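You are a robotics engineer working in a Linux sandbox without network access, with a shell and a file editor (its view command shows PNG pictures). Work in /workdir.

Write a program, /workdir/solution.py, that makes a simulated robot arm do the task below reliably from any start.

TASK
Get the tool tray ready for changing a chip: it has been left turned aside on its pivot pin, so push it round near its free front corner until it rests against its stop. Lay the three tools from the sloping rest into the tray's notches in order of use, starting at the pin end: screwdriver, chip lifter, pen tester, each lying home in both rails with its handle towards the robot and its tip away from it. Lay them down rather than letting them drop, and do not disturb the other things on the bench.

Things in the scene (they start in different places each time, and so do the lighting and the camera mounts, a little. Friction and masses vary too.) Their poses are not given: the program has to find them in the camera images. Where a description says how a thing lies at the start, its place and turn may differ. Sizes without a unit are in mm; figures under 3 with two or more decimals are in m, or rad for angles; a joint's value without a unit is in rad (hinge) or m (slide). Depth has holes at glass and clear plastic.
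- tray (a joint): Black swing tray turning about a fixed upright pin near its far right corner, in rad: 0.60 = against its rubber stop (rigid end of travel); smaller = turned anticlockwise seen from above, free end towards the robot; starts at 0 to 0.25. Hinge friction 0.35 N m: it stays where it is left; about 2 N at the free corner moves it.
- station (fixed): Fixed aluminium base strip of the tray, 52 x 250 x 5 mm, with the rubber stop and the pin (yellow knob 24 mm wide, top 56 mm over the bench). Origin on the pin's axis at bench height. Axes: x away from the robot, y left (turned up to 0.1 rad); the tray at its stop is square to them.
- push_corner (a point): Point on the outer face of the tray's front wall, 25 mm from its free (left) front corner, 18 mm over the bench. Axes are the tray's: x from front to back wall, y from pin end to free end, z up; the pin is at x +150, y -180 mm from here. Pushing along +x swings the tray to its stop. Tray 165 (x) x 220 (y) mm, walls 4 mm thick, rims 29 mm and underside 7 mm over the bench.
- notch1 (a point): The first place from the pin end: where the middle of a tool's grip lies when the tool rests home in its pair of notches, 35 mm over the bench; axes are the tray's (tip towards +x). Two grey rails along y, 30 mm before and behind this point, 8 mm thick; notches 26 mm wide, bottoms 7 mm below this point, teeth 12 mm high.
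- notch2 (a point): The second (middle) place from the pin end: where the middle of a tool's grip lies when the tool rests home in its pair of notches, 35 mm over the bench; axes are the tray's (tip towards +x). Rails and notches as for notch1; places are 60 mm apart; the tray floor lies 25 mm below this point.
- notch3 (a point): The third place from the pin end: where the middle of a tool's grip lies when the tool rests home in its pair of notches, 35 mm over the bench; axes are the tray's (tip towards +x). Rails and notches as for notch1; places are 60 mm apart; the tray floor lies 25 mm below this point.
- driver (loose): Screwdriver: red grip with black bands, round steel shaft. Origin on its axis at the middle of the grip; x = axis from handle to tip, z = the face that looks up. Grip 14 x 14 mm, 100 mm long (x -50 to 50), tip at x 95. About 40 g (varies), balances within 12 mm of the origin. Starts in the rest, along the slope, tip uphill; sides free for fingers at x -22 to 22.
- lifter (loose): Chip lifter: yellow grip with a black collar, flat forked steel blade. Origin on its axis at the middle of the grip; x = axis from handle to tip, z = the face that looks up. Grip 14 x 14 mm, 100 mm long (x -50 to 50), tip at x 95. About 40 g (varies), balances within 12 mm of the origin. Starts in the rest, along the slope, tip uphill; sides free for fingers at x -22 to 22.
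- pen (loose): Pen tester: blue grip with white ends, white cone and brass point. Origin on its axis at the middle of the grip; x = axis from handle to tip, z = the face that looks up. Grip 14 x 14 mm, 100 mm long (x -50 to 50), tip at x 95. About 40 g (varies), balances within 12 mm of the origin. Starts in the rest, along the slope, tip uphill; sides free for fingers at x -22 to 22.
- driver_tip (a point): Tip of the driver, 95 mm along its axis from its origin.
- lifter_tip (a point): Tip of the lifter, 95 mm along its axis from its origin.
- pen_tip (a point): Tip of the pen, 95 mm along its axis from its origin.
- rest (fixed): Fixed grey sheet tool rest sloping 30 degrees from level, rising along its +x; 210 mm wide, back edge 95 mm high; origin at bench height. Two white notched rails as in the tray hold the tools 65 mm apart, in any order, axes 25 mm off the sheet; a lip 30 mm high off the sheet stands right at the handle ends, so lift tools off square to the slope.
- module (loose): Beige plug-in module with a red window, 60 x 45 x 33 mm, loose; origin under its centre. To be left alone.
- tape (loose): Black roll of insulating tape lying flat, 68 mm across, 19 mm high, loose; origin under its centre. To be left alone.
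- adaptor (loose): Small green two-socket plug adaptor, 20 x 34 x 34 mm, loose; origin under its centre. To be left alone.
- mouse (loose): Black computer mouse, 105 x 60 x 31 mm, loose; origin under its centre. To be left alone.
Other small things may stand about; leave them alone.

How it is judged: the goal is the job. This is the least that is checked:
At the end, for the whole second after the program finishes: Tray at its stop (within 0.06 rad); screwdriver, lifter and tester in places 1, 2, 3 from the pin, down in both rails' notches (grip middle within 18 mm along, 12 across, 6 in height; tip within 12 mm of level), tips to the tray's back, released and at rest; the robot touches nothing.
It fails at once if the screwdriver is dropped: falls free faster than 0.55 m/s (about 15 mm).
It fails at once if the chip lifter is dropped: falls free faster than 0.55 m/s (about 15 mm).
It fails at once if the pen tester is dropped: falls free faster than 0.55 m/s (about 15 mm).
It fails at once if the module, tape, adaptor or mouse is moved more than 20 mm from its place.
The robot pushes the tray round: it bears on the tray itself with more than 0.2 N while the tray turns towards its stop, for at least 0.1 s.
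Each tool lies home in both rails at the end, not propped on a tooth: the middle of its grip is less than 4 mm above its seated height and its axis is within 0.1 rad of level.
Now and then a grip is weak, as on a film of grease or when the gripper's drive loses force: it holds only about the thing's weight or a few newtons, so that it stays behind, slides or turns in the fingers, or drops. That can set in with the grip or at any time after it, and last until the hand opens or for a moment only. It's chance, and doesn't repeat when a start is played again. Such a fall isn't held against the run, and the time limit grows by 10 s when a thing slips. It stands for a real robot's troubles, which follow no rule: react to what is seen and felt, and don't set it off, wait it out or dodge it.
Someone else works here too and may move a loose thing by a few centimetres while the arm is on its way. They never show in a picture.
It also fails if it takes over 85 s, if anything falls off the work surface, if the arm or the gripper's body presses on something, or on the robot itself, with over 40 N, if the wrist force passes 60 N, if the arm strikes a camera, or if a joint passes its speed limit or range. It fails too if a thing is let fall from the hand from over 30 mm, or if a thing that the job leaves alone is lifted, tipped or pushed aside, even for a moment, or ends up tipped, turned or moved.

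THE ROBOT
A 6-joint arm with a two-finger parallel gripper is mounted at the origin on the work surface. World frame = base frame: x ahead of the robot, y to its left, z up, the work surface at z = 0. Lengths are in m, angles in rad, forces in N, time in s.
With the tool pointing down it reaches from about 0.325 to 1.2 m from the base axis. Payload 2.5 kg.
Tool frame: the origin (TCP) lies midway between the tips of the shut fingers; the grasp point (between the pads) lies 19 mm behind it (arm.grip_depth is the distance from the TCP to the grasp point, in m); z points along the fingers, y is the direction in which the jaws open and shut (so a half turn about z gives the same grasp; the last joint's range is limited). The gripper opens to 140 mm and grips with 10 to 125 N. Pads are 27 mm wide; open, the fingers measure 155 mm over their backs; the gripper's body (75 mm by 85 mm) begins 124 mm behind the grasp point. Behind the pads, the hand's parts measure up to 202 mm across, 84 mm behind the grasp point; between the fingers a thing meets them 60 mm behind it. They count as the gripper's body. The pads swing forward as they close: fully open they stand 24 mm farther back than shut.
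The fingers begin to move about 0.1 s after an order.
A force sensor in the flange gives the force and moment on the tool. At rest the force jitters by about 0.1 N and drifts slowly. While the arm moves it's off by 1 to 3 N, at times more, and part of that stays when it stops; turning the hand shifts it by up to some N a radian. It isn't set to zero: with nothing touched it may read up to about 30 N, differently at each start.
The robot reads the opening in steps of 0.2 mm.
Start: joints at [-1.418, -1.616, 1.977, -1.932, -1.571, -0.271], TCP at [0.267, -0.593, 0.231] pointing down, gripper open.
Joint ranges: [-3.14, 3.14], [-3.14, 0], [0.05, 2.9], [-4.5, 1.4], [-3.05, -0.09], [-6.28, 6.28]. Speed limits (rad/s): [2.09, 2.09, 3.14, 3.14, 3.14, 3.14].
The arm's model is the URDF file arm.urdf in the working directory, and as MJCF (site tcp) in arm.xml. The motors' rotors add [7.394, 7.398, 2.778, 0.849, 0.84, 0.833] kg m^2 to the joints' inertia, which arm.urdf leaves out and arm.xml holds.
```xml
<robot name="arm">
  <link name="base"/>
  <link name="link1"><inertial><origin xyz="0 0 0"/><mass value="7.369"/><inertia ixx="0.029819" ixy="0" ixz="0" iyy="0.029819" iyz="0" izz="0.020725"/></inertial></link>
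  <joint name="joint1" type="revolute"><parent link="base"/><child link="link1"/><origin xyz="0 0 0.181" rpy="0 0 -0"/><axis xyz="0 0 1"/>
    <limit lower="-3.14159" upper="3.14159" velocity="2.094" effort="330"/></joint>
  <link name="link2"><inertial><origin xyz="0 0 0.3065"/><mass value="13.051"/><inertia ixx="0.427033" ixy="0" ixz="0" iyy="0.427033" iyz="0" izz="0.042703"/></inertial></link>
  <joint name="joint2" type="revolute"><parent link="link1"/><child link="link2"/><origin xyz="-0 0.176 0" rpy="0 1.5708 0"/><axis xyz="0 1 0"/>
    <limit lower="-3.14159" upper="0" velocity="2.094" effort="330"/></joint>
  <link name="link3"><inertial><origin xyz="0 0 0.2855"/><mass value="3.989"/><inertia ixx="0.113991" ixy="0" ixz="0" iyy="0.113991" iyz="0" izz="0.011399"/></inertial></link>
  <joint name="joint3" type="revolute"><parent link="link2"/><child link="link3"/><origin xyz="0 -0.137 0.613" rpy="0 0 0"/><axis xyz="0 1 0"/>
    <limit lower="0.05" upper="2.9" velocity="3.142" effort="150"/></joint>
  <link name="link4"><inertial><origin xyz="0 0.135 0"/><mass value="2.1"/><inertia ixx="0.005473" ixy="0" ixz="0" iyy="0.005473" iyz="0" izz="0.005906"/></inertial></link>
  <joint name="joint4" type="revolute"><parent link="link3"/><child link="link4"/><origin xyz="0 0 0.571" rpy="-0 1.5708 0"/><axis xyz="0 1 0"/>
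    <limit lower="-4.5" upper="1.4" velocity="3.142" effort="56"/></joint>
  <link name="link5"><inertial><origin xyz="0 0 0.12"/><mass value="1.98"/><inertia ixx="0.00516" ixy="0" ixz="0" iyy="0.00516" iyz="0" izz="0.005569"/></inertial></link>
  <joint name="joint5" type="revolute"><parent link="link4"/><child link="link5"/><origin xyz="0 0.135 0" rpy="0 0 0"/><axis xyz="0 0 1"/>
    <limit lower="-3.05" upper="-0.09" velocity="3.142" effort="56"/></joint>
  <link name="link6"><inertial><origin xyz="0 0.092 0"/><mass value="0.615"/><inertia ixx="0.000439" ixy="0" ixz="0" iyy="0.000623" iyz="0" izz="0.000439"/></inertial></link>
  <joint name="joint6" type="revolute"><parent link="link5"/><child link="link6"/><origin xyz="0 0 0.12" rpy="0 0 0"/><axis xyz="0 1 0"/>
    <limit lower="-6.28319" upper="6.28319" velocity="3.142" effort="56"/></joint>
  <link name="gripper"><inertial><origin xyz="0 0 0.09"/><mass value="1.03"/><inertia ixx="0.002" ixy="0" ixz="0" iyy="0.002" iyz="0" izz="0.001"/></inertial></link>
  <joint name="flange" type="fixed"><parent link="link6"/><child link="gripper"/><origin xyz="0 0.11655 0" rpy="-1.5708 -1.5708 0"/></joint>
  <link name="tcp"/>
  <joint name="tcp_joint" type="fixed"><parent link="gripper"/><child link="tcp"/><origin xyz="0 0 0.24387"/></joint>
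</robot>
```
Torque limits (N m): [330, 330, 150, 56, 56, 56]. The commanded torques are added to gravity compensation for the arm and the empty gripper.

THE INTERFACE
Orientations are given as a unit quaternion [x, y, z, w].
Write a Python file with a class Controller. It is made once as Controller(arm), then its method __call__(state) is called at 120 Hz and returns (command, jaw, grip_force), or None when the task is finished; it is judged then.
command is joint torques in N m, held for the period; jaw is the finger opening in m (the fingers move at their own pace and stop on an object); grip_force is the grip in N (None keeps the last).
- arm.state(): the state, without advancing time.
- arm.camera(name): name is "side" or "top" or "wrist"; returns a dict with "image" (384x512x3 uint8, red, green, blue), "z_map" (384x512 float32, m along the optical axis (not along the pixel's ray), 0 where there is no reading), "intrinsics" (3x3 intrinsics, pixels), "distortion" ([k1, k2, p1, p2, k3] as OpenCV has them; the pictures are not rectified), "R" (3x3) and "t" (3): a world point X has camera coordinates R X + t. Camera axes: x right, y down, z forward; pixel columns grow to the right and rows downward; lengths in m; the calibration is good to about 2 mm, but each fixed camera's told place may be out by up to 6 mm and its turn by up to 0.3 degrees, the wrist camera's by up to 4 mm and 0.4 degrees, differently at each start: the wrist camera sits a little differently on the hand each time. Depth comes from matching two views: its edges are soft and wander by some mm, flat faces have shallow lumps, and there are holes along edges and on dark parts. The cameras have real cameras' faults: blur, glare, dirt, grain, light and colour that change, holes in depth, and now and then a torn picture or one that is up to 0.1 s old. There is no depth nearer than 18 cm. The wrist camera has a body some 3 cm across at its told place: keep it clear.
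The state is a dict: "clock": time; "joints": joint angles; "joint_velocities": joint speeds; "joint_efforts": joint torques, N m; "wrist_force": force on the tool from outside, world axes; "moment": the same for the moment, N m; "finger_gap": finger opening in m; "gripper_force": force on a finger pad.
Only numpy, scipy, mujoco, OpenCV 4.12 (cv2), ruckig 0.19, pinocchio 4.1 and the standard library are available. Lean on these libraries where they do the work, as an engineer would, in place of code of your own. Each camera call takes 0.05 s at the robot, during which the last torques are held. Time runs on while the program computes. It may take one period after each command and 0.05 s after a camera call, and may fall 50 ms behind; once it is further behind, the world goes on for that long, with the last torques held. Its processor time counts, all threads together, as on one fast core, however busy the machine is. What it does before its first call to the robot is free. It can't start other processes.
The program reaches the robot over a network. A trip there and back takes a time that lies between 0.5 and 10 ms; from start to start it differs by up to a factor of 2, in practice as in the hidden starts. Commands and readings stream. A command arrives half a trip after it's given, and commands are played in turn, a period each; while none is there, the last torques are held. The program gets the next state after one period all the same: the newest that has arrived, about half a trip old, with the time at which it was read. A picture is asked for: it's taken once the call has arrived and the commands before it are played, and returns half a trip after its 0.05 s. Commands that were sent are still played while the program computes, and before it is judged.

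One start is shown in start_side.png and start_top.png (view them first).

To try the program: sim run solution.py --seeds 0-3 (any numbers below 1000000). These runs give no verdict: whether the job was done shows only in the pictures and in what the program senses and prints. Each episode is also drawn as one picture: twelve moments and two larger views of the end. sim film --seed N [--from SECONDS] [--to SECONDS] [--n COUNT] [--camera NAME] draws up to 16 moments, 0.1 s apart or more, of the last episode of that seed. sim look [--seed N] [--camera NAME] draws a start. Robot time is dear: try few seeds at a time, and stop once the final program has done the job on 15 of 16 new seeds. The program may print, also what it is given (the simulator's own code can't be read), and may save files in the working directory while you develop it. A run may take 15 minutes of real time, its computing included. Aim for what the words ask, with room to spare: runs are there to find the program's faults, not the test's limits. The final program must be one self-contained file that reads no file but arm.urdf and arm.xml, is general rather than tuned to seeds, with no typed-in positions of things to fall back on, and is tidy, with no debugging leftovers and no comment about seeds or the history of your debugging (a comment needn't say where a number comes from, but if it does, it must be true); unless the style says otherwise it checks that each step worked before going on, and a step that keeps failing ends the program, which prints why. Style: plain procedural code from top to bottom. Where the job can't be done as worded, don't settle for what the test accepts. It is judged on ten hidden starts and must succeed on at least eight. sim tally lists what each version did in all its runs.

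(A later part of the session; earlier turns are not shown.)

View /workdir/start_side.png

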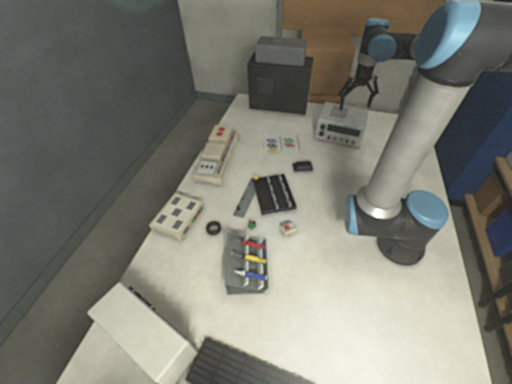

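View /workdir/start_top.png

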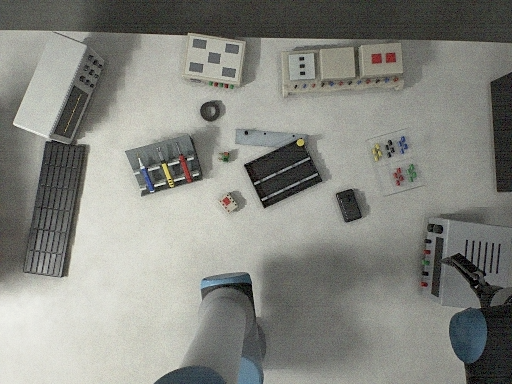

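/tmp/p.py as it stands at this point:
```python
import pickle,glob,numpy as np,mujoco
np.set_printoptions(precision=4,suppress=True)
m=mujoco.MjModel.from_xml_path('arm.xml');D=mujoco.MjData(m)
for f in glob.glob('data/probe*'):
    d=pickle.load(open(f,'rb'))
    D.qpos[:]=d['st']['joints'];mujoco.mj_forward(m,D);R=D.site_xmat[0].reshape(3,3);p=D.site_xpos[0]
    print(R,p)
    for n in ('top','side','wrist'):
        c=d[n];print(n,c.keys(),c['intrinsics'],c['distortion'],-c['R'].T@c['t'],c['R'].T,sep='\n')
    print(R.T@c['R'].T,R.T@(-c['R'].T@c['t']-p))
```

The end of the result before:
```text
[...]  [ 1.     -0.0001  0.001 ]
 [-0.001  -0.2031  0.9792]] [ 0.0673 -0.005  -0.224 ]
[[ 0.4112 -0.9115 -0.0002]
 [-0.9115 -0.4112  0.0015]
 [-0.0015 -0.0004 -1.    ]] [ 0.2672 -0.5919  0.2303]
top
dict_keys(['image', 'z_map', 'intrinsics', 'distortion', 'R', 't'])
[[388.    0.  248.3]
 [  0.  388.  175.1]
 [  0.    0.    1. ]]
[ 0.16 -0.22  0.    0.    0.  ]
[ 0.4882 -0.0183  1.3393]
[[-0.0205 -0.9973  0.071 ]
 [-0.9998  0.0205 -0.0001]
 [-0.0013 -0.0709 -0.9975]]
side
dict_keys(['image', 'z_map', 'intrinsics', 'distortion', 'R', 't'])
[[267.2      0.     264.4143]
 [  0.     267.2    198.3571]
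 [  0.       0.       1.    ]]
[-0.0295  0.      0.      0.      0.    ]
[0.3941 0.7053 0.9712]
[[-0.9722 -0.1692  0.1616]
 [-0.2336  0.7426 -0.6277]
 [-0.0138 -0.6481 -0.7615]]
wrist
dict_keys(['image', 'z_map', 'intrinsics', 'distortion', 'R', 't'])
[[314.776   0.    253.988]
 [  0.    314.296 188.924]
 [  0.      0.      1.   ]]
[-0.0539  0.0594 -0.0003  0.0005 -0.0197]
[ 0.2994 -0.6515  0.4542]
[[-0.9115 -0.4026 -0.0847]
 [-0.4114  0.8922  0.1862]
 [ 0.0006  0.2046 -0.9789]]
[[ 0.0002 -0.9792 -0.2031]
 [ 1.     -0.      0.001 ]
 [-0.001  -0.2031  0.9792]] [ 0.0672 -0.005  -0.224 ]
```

```bash
cd /workdir; cat > dev/collect.py <<'E'
import numpy as np, pickle, time, mujoco, cv2
from scipy.spatial.transform import Rotation as Rot
DT=1/120
m=mujoco.MjModel.from_xml_path('arm.xml'); m.opt.gravity[:]=0; m.opt.disableflags|=mujoco.mjtDisableBit.mjDSBL_CONSTRAINT
D=mujoco.MjData(m)
def fk(q):
    D.qpos[:]=q; mujoco.mj_kinematics(m,D); return D.site_xpos[0].copy(), D.site_xmat[0].reshape(3,3).copy()
def ik(p,R,q):
    q=q.copy(); J=np.zeros((6,6))
    for _ in range(8):
        pp,RR=fk(q); e=np.r_[p-pp,cv2.Rodrigues(R@RR.T)[0].ravel()]
        if abs(e).max()<1e-8: break
        mujoco.mj_comPos(m,D); mujoco.mj_jacSite(m,D,J[:3],J[3:],0); q+=np.linalg.solve(J,e)
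    return q
def down(yaw,tilt=0):
    return Rot.from_euler('ZY',[yaw,-tilt]).as_matrix()@np.diag([1,-1,-1.])
class Controller:
    def __init__(s, arm):
        s.arm=arm; s.g=s.run(); s.I=np.zeros(6); s.log=[]; s.pics=[]; s.jaw=0.14
    def __call__(s, st):
        s.st=st
        return next(s.g,None)
    def servo(s,q,v,a):
        st=s.st; D.qpos[:]=st['joints']; D.qvel[:]=v
        e=q-v*0.012-st['joints']; s.I+=e*DT
        D.qacc[:]=a+256*e+28*(v-st['joint_velocities'])+900*s.I
        mujoco.mj_inverse(m,D); tau=D.qfrc_inverse.copy()
        s.log.append((st,q,v,a,tau)); s.q=q
        return tau,s.jaw,40.
    def move(s,p,R,T):
        p0,R0=fk(s.q); w=Rot.from_matrix(R@R0.T).as_rotvec(); n=int(T/DT); qs=[s.q,s.q]
        def at(i,q):
            u=min(1,i/n); u=u**3*(10-15*u+6*u*u)
            return ik(p0+(p-p0)*u,cv2.Rodrigues(w*u)[0]@R0,q)
        for i in range(1,n+40):
            qs.append(at(i,qs[-1])); a,b,c=qs[-3:]
            yield s.servo(b,(c-a)/2/DT,(a-2*b+c)/DT**2)
    def snap(s,names):
        for n in names:
            c=s.arm.camera(n); c['name']=n; c['st']=s.st; s.pics.append(c)
            for _ in range(12): yield s.servo(s.q,np.zeros(6),np.zeros(6))
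    def run(s):
        s.q=s.st['joints'].copy()
        yield from s.snap(['top','top','side'])
        p,R=fk(s.q); s.jaw=0.06
        yield from s.move(p+[0,0,.06],R,0.6)
        yield from s.move(np.array([.6,-.07,.16]),down(0.0),2)
        yield from s.snap(['wrist','wrist'])
        s.jaw=0.14
        yield from s.move(np.array([.6,-.07,.12]),down(0.0),1)
        yield from s.snap(['wrist'])
        s.jaw=0.0
        yield from s.move(np.array([.6,-.07,.12]),down(1.5),1.5)
        yield from s.snap(['wrist'])
        s.jaw=0.045
        yield from s.move(np.array([.53,.3,.18]),down(0.15,0.52),1.8)
        yield from s.snap(['wrist','wrist'])
        yield from s.move(np.array([.56,.3,.18]),down(0.15,0.),1.)
        yield from s.snap(['wrist'])
        pickle.dump((s.pics,s.log),open('/workdir/data/col_%d.pkl'%int(abs(s.pics[0]['t'][0])*1e6),'wb'))
E
sim run dev/collect.py --seeds 0-2; ls data
```

```text
seed 0: ran (12.79 s)
  peaks (forces smoothed over 0.04 s; joint_speed as a share of its limit): {'wrist_N': 1.81, 'joint_speed': 0.69}
seed 1: ran (12.93 s, 0.15 s of it while the program computed)
  peaks (forces smoothed over 0.04 s; joint_speed as a share of its limit): {'wrist_N': 1.75, 'joint_speed': 0.69}
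seed 2: ran (12.85 s, 0.07 s of it while the program computed)
  peaks (forces smoothed over 0.04 s; joint_speed as a share of its limit): {'wrist_N': 1.71, 'joint_speed': 0.69}
seed 0 drawn, picture: /workdir/pics/film_5_0.png
seed 1 drawn, picture: /workdir/pics/film_5_1.png
seed 2 drawn, picture: /workdir/pics/film_5_2.png
3 run
col_27275.pkl
col_40108.pkl
col_6483.pkl
probe_27275.pkl
probe_6483.pkl
```

```bash
cd /workdir; cat > /tmp/p.py <<'E'
import pickle,glob,numpy as np,cv2
np.set_printoptions(precision=4,suppress=True,linewidth=150)
rows=[];k=0
def hm(c):
    K=c['intrinsics'];u,v=np.meshgrid(np.arange(512),np.arange(384))
    n=cv2.undistortPoints(np.stack([u,v],-1).reshape(-1,1,2).astype(float),K,c['distortion']).reshape(384,512,2)
    z=c['z_map'];P=(np.dstack([n*z[...,None],z])-c['t'])@c['R']
    h=cv2.applyColorMap(np.clip((P[...,2]+.01)/.11*255,0,255).astype(np.uint8),cv2.COLORMAP_TURBO);h[z==0]=0
    return h
for f in sorted(glob.glob('data/col*')):
    pics,log=pickle.load(open(f,'rb'))
    sel=[pics[i] for i in (0,3,5,6,7,9)]
    im=[c['image'][...,::-1] for c in sel];h=[hm(c) for c in sel]
    cv2.imwrite('/tmp/c%d.png'%k,np.vstack([np.hstack(im[:3]),np.hstack(h[:3]),np.hstack(im[3:]),np.hstack(h[3:])]));k+=1
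    e=np.array([l[1]-l[0]['joints'] for l in log]);v=np.array([l[2] for l in log]);a=np.array([l[3] for l in log]);tau=np.array([l[4] for l in log])
    print(abs(e).max(0))
    for c in pics[3:]:
        i=[j for j,l in enumerate(log) if l[0] is c['st']][0]; print(e[i]*1000,c['st']['wrist_force'],c['st']['finger_gap'],tau[i])
    import mujoco
    m=mujoco.MjModel.from_xml_path('arm.xml'); m.opt.gravity[:]=0;D=mujoco.MjData(m);r=[]
    for l in log:
        D.qpos[:]=l[1];D.qvel[:]=l[2];D.qacc[:]=l[3];mujoco.mj_inverse(m,D);r.append(l[4]-D.qfrc_inverse)
    r=np.array(r)
    for j in range(6):
        s=abs(v[:,j])>.03;print(j,np.linalg.lstsq(np.c_[np.sign(v[s,j]),v[s,j],a[s,j],np.ones(s.sum())],r[s,j],rcond=None)[0])
E
python3 /tmp/p.py; python3 -c "import matplotlib"
```

View /tmp/c0.png

View /tmp/c1.png

```text
[0.0145 0.0062 0.0106 0.0194 0.0081 0.0297]
[-0.807  -0.437   0.1602  0.3586  0.1614  0.0935] [-5.6853  1.3819 -8.0037] 0.059942999999999996 [-0.4563 -0.3716 -0.2213 -0.0099  0.0576 -0.0301]
[-0.8258 -0.183  -0.0848  0.064   0.0365 -0.121 ] [-5.5829  1.0829 -8.039 ] 0.059942999999999996 [-0.0421  1.0791  0.2495  0.014   0.0713  0.0661]
[ 0.0489 -0.2123 -0.1079  0.2795  0.083   0.039 ] [-5.9168  1.6657 -7.51  ] 0.13992 [ 1.6158 -1.1331  0.0887 -0.0303  0.0211  0.0285]
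[ 0.093  -0.0804  0.0515 -0.0507 -0.0618  2.6154] [-3.2263 -9.1773 -7.0276] 0.0 [ 0.3811 -0.6014  0.3414 -0.0782 -0.1314  0.0367]
[-1.3076 -0.3003  0.028   0.7988  0.9653 -2.6467] [ -4.8257   0.0839 -10.3866] 0.044996999999999995 [ 0.317   0.4287 -0.3267  0.0168  0.0743 -0.0463]
[-0.4014 -0.3345  0.1088  0.5129  0.4939 -1.1288] [ -4.5006   0.0507 -10.5402] 0.044996999999999995 [ 0.0763  0.4032  0.0807 -0.0325 -0.0183  0.0271]
[ 0.072  -1.0023  1.4537 -2.6297 -0.0498  0.1873] [-6.4858  0.0935 -7.6501] 0.044996999999999995 [-0.1944 -0.1941 -0.2538 -0.0137 -0.0219 -0.0358]
0 [-0.0704  5.1522 -0.18    0.0094]
1 [ 0.1185  4.2648 -0.4467  0.0629]
2 [ 0.0546  1.6597 -0.216  -0.0218]
3 [ 0.0238  0.5603 -0.0424  0.0098]
4 [-0.0005  0.559  -0.04   -0.0059]
5 [-0.0003  0.5614 -0.0242 -0.0003]
[0.0144 0.0062 0.0106 0.0193 0.0082 0.0298]
[-0.8043 -0.4452  0.1333  0.1916 -0.0523  0.0118] [-0.647   0.3019 -5.9243] 0.059942999999999996 [1.137  1.3014 0.2876 0.0209 0.0196 0.0258]
[-0.5895 -0.0879 -0.0454  0.0414 -0.1268 -0.1746] [-0.5489  0.3698 -5.9606] 0.059942999999999996 [-0.1259  1.2506  0.4462  0.1083 -0.0348 -0.0576]
[-0.0073 -0.0604 -0.2064  0.3056 -0.0889 -0.0468] [-0.4203  0.597  -6.539 ] 0.13992 [-0.9026 -0.0227 -1.3999 -0.2195 -0.0105 -0.0144]
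[-0.0329 -0.0051 -0.038  -0.0192 -0.0386  2.5524] [-3.3936  0.9797 -6.0531] 0.0 [-0.2894  1.2093  0.3782  0.1732 -0.0561  0.0084]
[-1.2034 -0.3281  0.0043  0.7091  0.9237 -2.6543] [-0.8816  0.1257 -5.5421] 0.044996999999999995 [-0.2875 -0.8823 -0.1653  0.0213 -0.0036  0.0778]
[-0.4574 -0.1612  0.127   0.237   0.6536 -1.0751] [-0.8805  0.3529 -5.3433] 0.044996999999999995 [ 0.6276  0.3057  0.0551  0.0798 -0.0227  0.0772]
[ 0.1227 -0.896   1.6107 -2.5835 -0.2128  0.1447] [-0.4596  0.6554 -5.3895] 0.044996999999999995 [ 0.1074 -0.1507 -0.4534 -0.0896  0.0661  0.0242]
0 [-0.0715  5.1582 -0.1747  0.0072]
1 [ 0.0754  4.4286 -0.4365  0.0677]
2 [ 0.0703  1.6213 -0.212  -0.0285]
3 [ 0.0225  0.5626 -0.0422  0.0095]
4 [ 0.0051  0.5413 -0.0415 -0.0082]
5 [-0.0033  0.5634 -0.0242 -0.0009]
[0.0143 0.0061 0.0106 0.0193 0.0081 0.0299]
[-0.9315 -0.2908  0.1415  0.2034  0.0518  0.0382] [ 2.6253  1.311  -1.9177] 0.059942999999999996 [ 0.3969 -0.5026 -0.3049 -0.0515 -0.0594  0.0389]
[-0.4723 -0.2128  0.0001  0.3764 -0.1231 -0.2087] [ 2.4275  1.2865 -2.2616] 0.059942999999999996 [-0.0418  0.5799 -0.2093  0.042   0.0362 -0.0828]
[ 0.0744 -0.1883 -0.1787  0.1693  0.0004 -0.0137] [ 2.6214  1.1142 -1.4562] 0.13992 [ 0.6739 -1.2394 -0.3042 -0.118  -0.0708 -0.0534]
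[ 0.0829 -0.0079 -0.0012 -0.0204 -0.0997  2.5388] [-3.3175  4.5529 -1.6404] 0.0 [ 0.1129  0.6823 -0.2945 -0.1041  0.0121 -0.0614]
[-1.2765 -0.3029 -0.0518  0.7612  0.98   -2.4904] [-0.5645  1.3946 -0.32  ] 0.044996999999999995 [ 0.1312  0.4089 -0.3068 -0.0539 -0.0889  0.0373]
[-0.3988 -0.3446 -0.1303  0.2579  0.1408 -1.4221] [-0.2745  1.2089 -0.1927] 0.044996999999999995 [-0.3025  0.1497  0.3761  0.0885  0.0607  0.0379]
[ 0.1182 -0.9191  1.502  -2.6041 -0.1887 -0.0003] [ 2.3429  1.6529 -2.0244] 0.044996999999999995 [-0.9221  1.9192  0.6048  0.0712  0.0633 -0.1358]
0 [-0.0904  5.1436 -0.1808  0.0374]
1 [ 0.0647  4.4291 -0.4593  0.0719]
2 [ 0.0305  1.7217 -0.2312 -0.0086]
3 [ 0.026   0.5565 -0.0418  0.0119]
4 [ 0.0042  0.5416 -0.0401 -0.0081]
5 [-0.0027  0.5632 -0.0246 -0.0022]
Traceback (most recent call last):
  File "<string>", line 1, in <module>
    import matplotlib
ModuleNotFoundError: No module named 'matplotlib'
```

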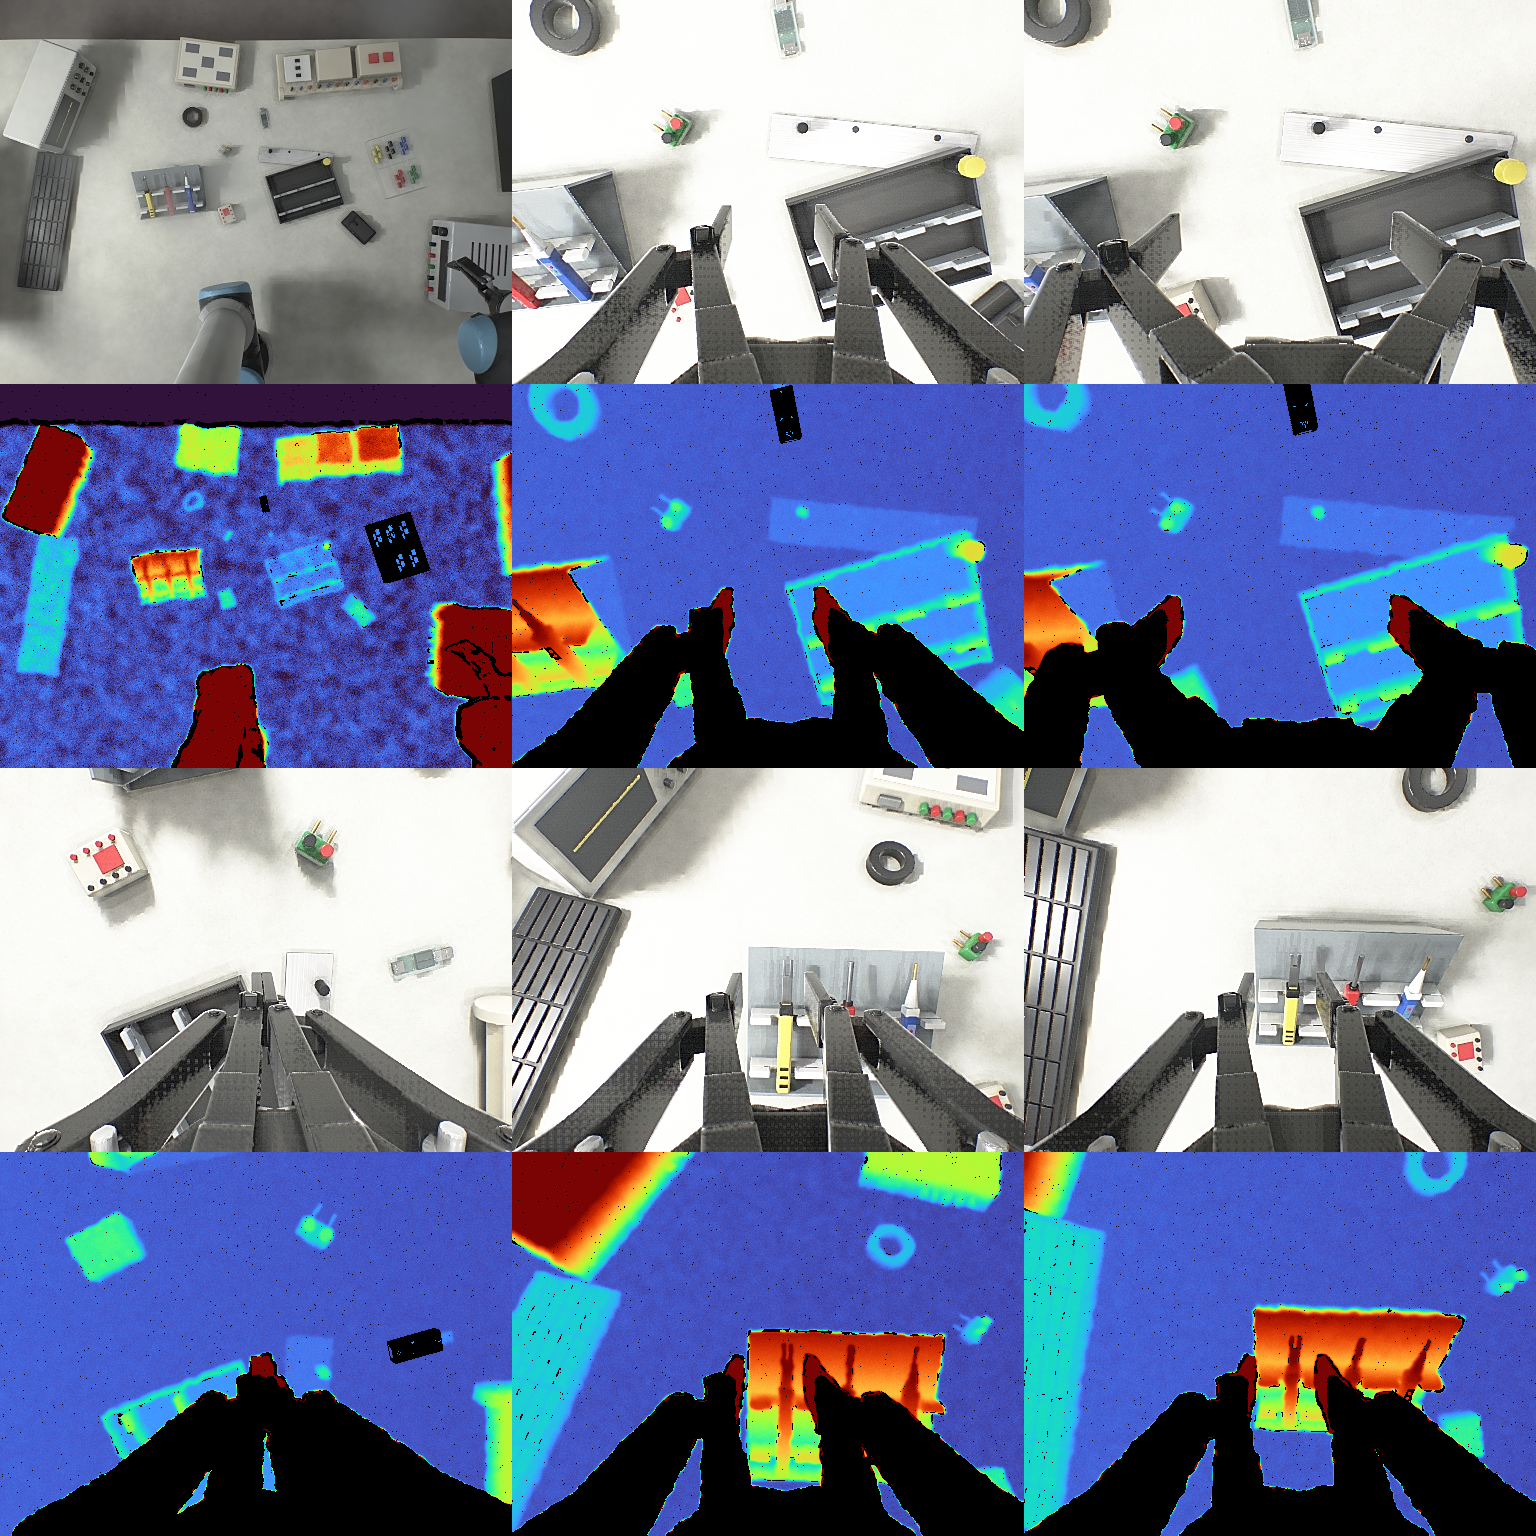

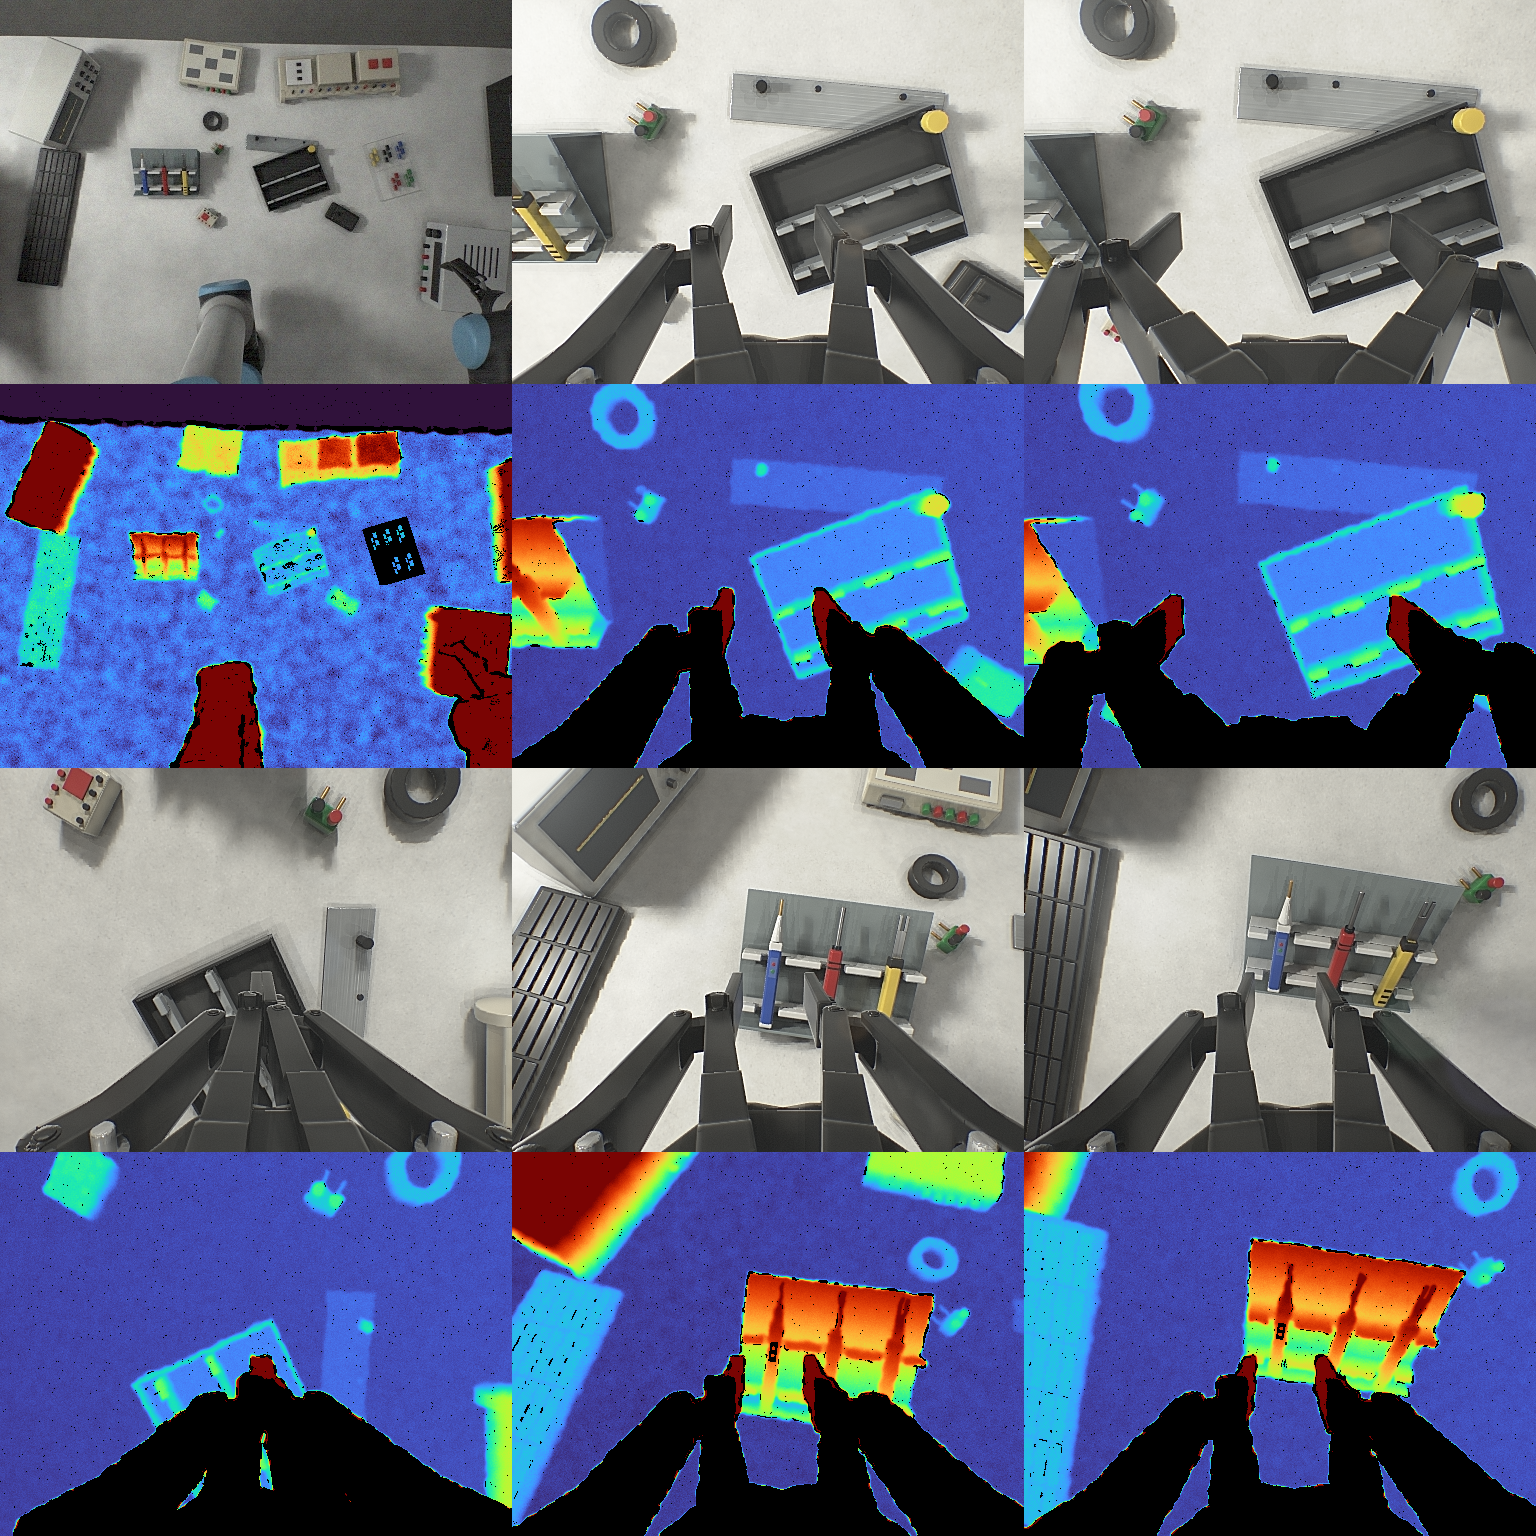

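```bash
cd /workdir; cat > /tmp/p.py <<'E'
import pickle,glob,numpy as np,cv2
np.set_printoptions(precision=4,suppress=True,linewidth=150)
def cloud(c):
    K=c['intrinsics'];u,v=np.meshgrid(np.arange(512),np.arange(384))
    n=cv2.undistortPoints(np.stack([u,v],-1).reshape(-1,1,2).astype(float),K,c['distortion']).reshape(384,512,2)
    z=c['z_map'];return (np.dstack([n*z[...,None],z])-c['t'])@c['R']
out=[]
for f in sorted(glob.glob('data/col*')):
    pics,log=pickle.load(open(f,'rb'))
    for c in pics:
        P=cloud(c);s=(c['z_map']>0)&(abs(P[...,2])<.012)&(abs(P[...,0]-.6)<.3)&(abs(P[...,1])<.5);Q=P[s]
        A=np.c_[Q[:,0]-.6,Q[:,1]-.1,np.ones(len(Q))];k=np.ones(len(Q),bool)
        for _ in range(4):
            w=np.linalg.lstsq(A[k],Q[k,2],rcond=None)[0];r=Q[:,2]-A@w;k=abs(r)<2.5*r[k].std()
        im=c['image'].astype(int);y=(np.minimum(im[...,0],im[...,1])-im[...,2]>45)&(abs(P[...,2]-.056)<.006)&(P[...,1]<.05)&(P[...,0]<.8)&(P[...,1]>-.3)
        print(c['name'],w,r[k].std().round(5),P[y].mean(0) if y.sum()>5 else None,y.sum())
    out.append(np.hstack([cv2.resize(pics[5]['image'][60:330,220:512,::-1],None,fx=3,fy=3,interpolation=cv2.INTER_CUBIC),cv2.resize(pics[7]['image'][90:360,200:492,::-1],None,fx=3,fy=3,interpolation=cv2.INTER_CUBIC)]))
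cv2.imwrite('/tmp/a.png',np.vstack(out[1:]))
E
python3 /tmp/p.py
```

View /tmp/a.png

```text
top [-0.0017  0.0004 -0.001 ] 0.00367 None 3
top [-0.0006  0.0004 -0.0009] 0.00363 None 4
side [-0.004   0.001  -0.0027] 0.0031 None 1
wrist [-0.0005  0.0048  0.0021] 0.00085 [ 0.624  -0.2848  0.055 ] 336
wrist [-0.0005  0.0048  0.0021] 0.00084 [ 0.624  -0.2851  0.055 ] 357
wrist [-0.0008  0.004   0.0022] 0.0009 [ 0.6242 -0.2848  0.0551] 467
wrist [-0.0045  0.0002  0.0012] 0.00074 None 0
wrist [-0.0005  0.0025 -0.0009] 0.00082 None 0
wrist [-0.0007  0.0026 -0.0009] 0.00082 None 0
wrist [-0.0008  0.0045  0.0002] 0.00081 None 0
top [0.0016 0.0001 0.0051] 0.00331 [ 0.6802 -0.2418  0.0553] 18
top [0.0021 0.0001 0.0049] 0.00337 [ 0.6786 -0.2424  0.0543] 20
side [ 0.0035  0.0014 -0.0016] 0.00328 None 2
wrist [ 0.0019 -0.0041 -0.0017] 0.00116 [ 0.671  -0.24    0.0545] 366
wrist [ 0.0019 -0.0041 -0.0017] 0.00116 [ 0.6703 -0.2393  0.0545] 372
wrist [-0.0026 -0.009  -0.0009] 0.00331 [ 0.6707 -0.2395  0.0544] 486
wrist [ 0.0039  0.0011 -0.0012] 0.00074 None 0
wrist [ 0.0018 -0.0019 -0.0026] 0.00083 None 0
wrist [ 0.0019 -0.0019 -0.0026] 0.00083 None 0
wrist [ 0.0019 -0.0036 -0.0007] 0.00081 None 0
top [-0.0034  0.0037 -0.003 ] 0.00363 [ 0.642  -0.1125  0.0532] 6
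top [-0.0033  0.0036 -0.003 ] 0.00359 None 2
side [-0.0015 -0.0016  0.0031] 0.00329 None 5
wrist [-0.0007  0.0006  0.003 ] 0.0008 [ 0.6502 -0.1173  0.0575] 358
wrist [-0.0007  0.0006  0.003 ] 0.00079 [ 0.6504 -0.1172  0.0574] 356
wrist [-0.0007  0.0006  0.0027] 0.00076 [ 0.6499 -0.117   0.0573] 475
wrist [-0.0005 -0.0004  0.0026] 0.00076 [ 0.6492 -0.1116  0.0552] 45
wrist [-0.0006 -0.0009  0.002 ] 0.00084 None 0
wrist [-0.0005 -0.0009  0.002 ] 0.00084 None 0
wrist [-0.0007  0.0003  0.0029] 0.00081 None 0
```

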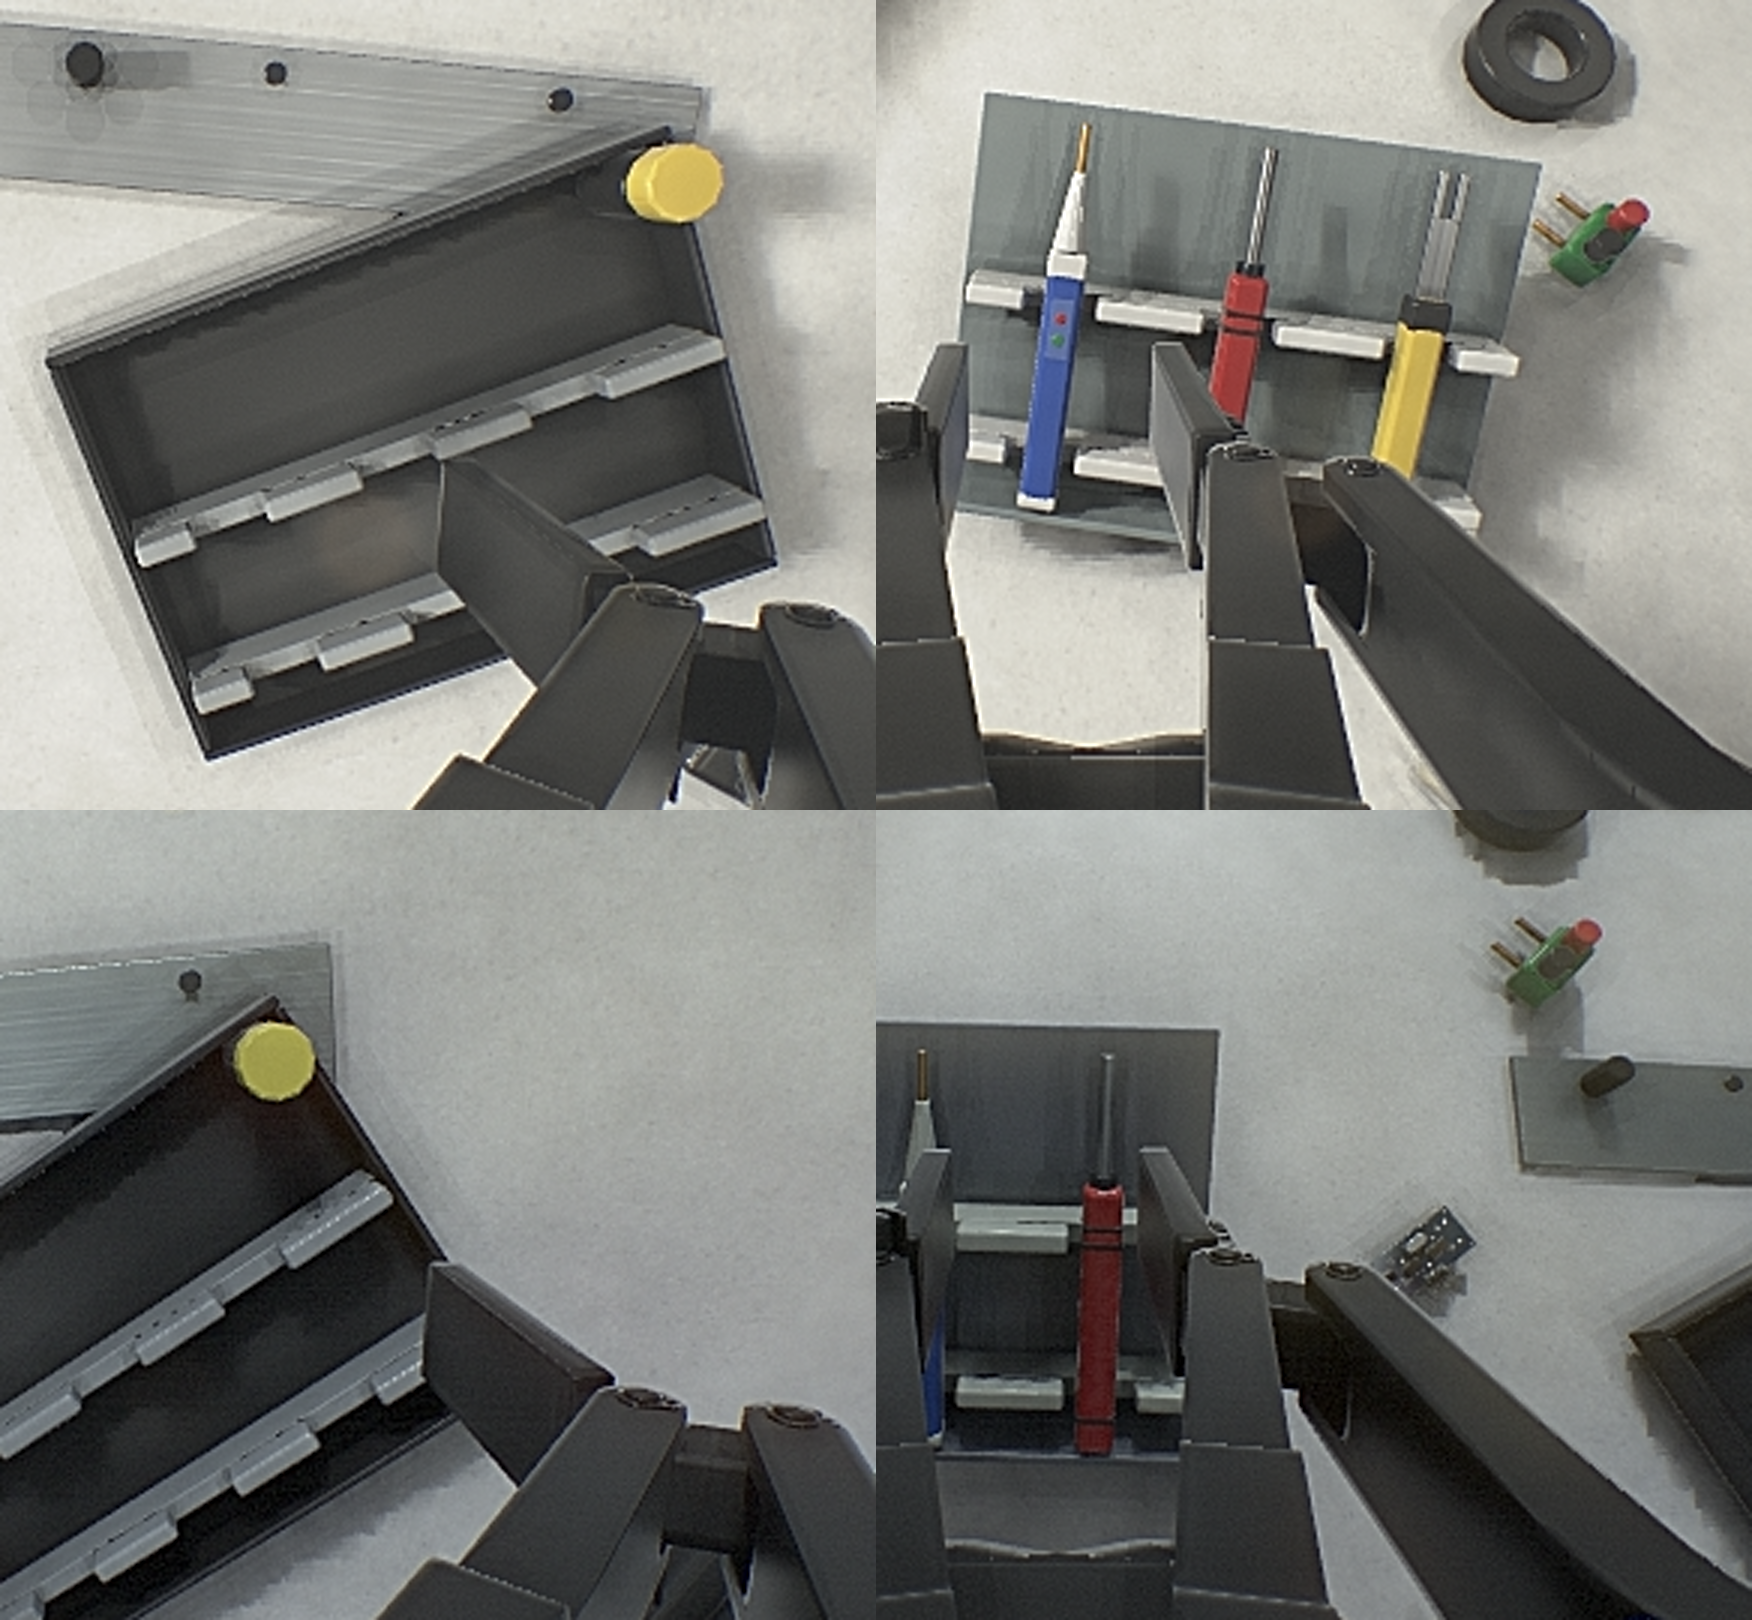

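```bash
cd /workdir; cat > dev/lib0.py <<'E'
import pickle,glob,numpy as np,cv2
np.set_printoptions(precision=4,suppress=True,linewidth=150)
def cloud(c):
    K=c['intrinsics'];u,v=np.meshgrid(np.arange(512),np.arange(384))
    n=cv2.undistortPoints(np.stack([u,v],-1).reshape(-1,1,2).astype(float),K,c['distortion']).reshape(384,512,2)
    z=c['z_map'];return (np.dstack([n*z[...,None],z])-c['t'])@c['R']
def level(c):
    P=cloud(c);o=-c['R'].T@c['t'];Q=P[(c['z_map']>0)&(abs(P[...,2])<.012)]
    A=np.c_[Q[:,:2]-o[:2],np.ones(len(Q))];k=abs(Q[:,2]-np.median(Q[:,2]))<.002
    for _ in range(4):
        w=np.linalg.lstsq(A[k],Q[k,2],rcond=None)[0];k=abs(Q[:,2]-A@w)<.0015
    Rc=cv2.Rodrigues(np.array([-w[1],w[0],0]))[0]
    c=dict(c);c['R']=c['R']@Rc.T;c['t']=-c['R']@(o-[0,0,w[2]]);return c
def ortho(c,org,Rf,xs,ys):
    X,Y=np.meshgrid(xs,ys,indexing='ij');W=org+X[...,None]*Rf[:,0]+Y[...,None]*Rf[:,1]
    uv=cv2.projectPoints(W.reshape(-1,3),cv2.Rodrigues(c['R'])[0],c['t'],c['intrinsics'],c['distortion'])[0].reshape(*X.shape,2).astype(np.float32)
    return cv2.remap(c['image'],uv[...,0],uv[...,1],cv2.INTER_CUBIC)[...,::-1].copy()
def Rz(a): return cv2.Rodrigues(np.array([0,0,a*1.]))[0]
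E
cat > /tmp/p.py <<'E'
import sys;sys.path.insert(0,'dev')
from lib0 import *
out=[]
for f in sorted(glob.glob('data/col*')):
    pics,log=pickle.load(open(f,'rb'));c=level(pics[5]);P=cloud(c);im=c['image'].astype(int)
    y=(np.minimum(im[...,0],im[...,1])-im[...,2]>45)&(abs(P[...,2]-.056)<.003)&(P[...,1]<.05)
    pin=P[y].mean(0);print(pin)
    Q=P[(c['z_map']>0)&(P[...,2]>.03)&(P[...,2]<.045)]-pin;Q=Q[np.hypot(Q[:,0],Q[:,1])<.25]
    a=max(np.arange(-.1,.8,.002),key=lambda a:(np.histogram((Q@Rz(a))[:,0],np.arange(-.2,0,.002))[0]**2).sum())
    L=Q@Rz(a);print(a,np.median(L[abs(L[:,0]+.06)<.015,0]),np.median(L[abs(L[:,0]+.12)<.015,0]))
    o=ortho(c,np.r_[pin[:2],.04],Rz(a),np.arange(.03,-.17,-1/3000),np.arange(.22,-.03,-1/3000))
    for x in range(0,o.shape[0],30): o[x,::6]=(0,0,255)
    for x in range(0,o.shape[1],30): o[::6,x]=(0,0,255)
    Q=P[(c['z_map']>0)&(P[...,2]>.003)&(P[...,2]<.0065)]-pin;Q=Q[(np.hypot(Q[:,0],Q[:,1])<.25)&(Q[:,0]>-.03)&(Q[:,1]>.1)]
    st=P[(c['z_map']>0)&(P[...,2]>.015)]-pin;st=st[(abs(st[:,1]-.18)<.03)&(abs(st[:,0]-.02)<.035)];print('post',st.mean(0),st[:,2].max()+pin[2],len(st))
    r=np.hypot(*st.mean(0)[:2]);a2=np.arctan2(st[:,1].mean(),st[:,0].mean())-np.arccos(.021/r);print(r,a2)
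    o2=ortho(c,np.r_[pin[:2],.005],Rz(a2),np.arange(.06,-.04,-1/3000),np.arange(.22,-.03,-1/3000))
    for x in range(0,o2.shape[0],30): o2[x,::6]=(0,0,255)
    for x in range(0,o2.shape[1],30): o2[::6,x]=(0,0,255)
    out.append(np.vstack([o,o2]))
cv2.imwrite('/tmp/a.png',np.hstack(out[1:]))
E
python3 /tmp/p.py
```

View /tmp/a.png

```text
[ 0.624  -0.2865  0.0555]
0.3060000000000004 -0.05808605266506429 -0.11785649375209789
post [ 0.0392  0.18   -0.0307] 0.03142702279710713 149
0.18424192879641366 -0.10022800146593935
[ 0.6701 -0.2387  0.0555]
0.36200000000000043 -0.058755691296706394 -0.11840880684247013
post [ 0.0382  0.1802 -0.0307] 0.03027979689972641 144
0.18415502129084144 -0.09456494078160738
[ 0.65   -0.1171  0.0554]
0.6140000000000007 -0.05854206582341978 -0.11724629111193997
post [ 0.0304  0.1951 -0.0307] 0.03541012735873223 385
0.19742215493746162 -0.04820374465334987
```

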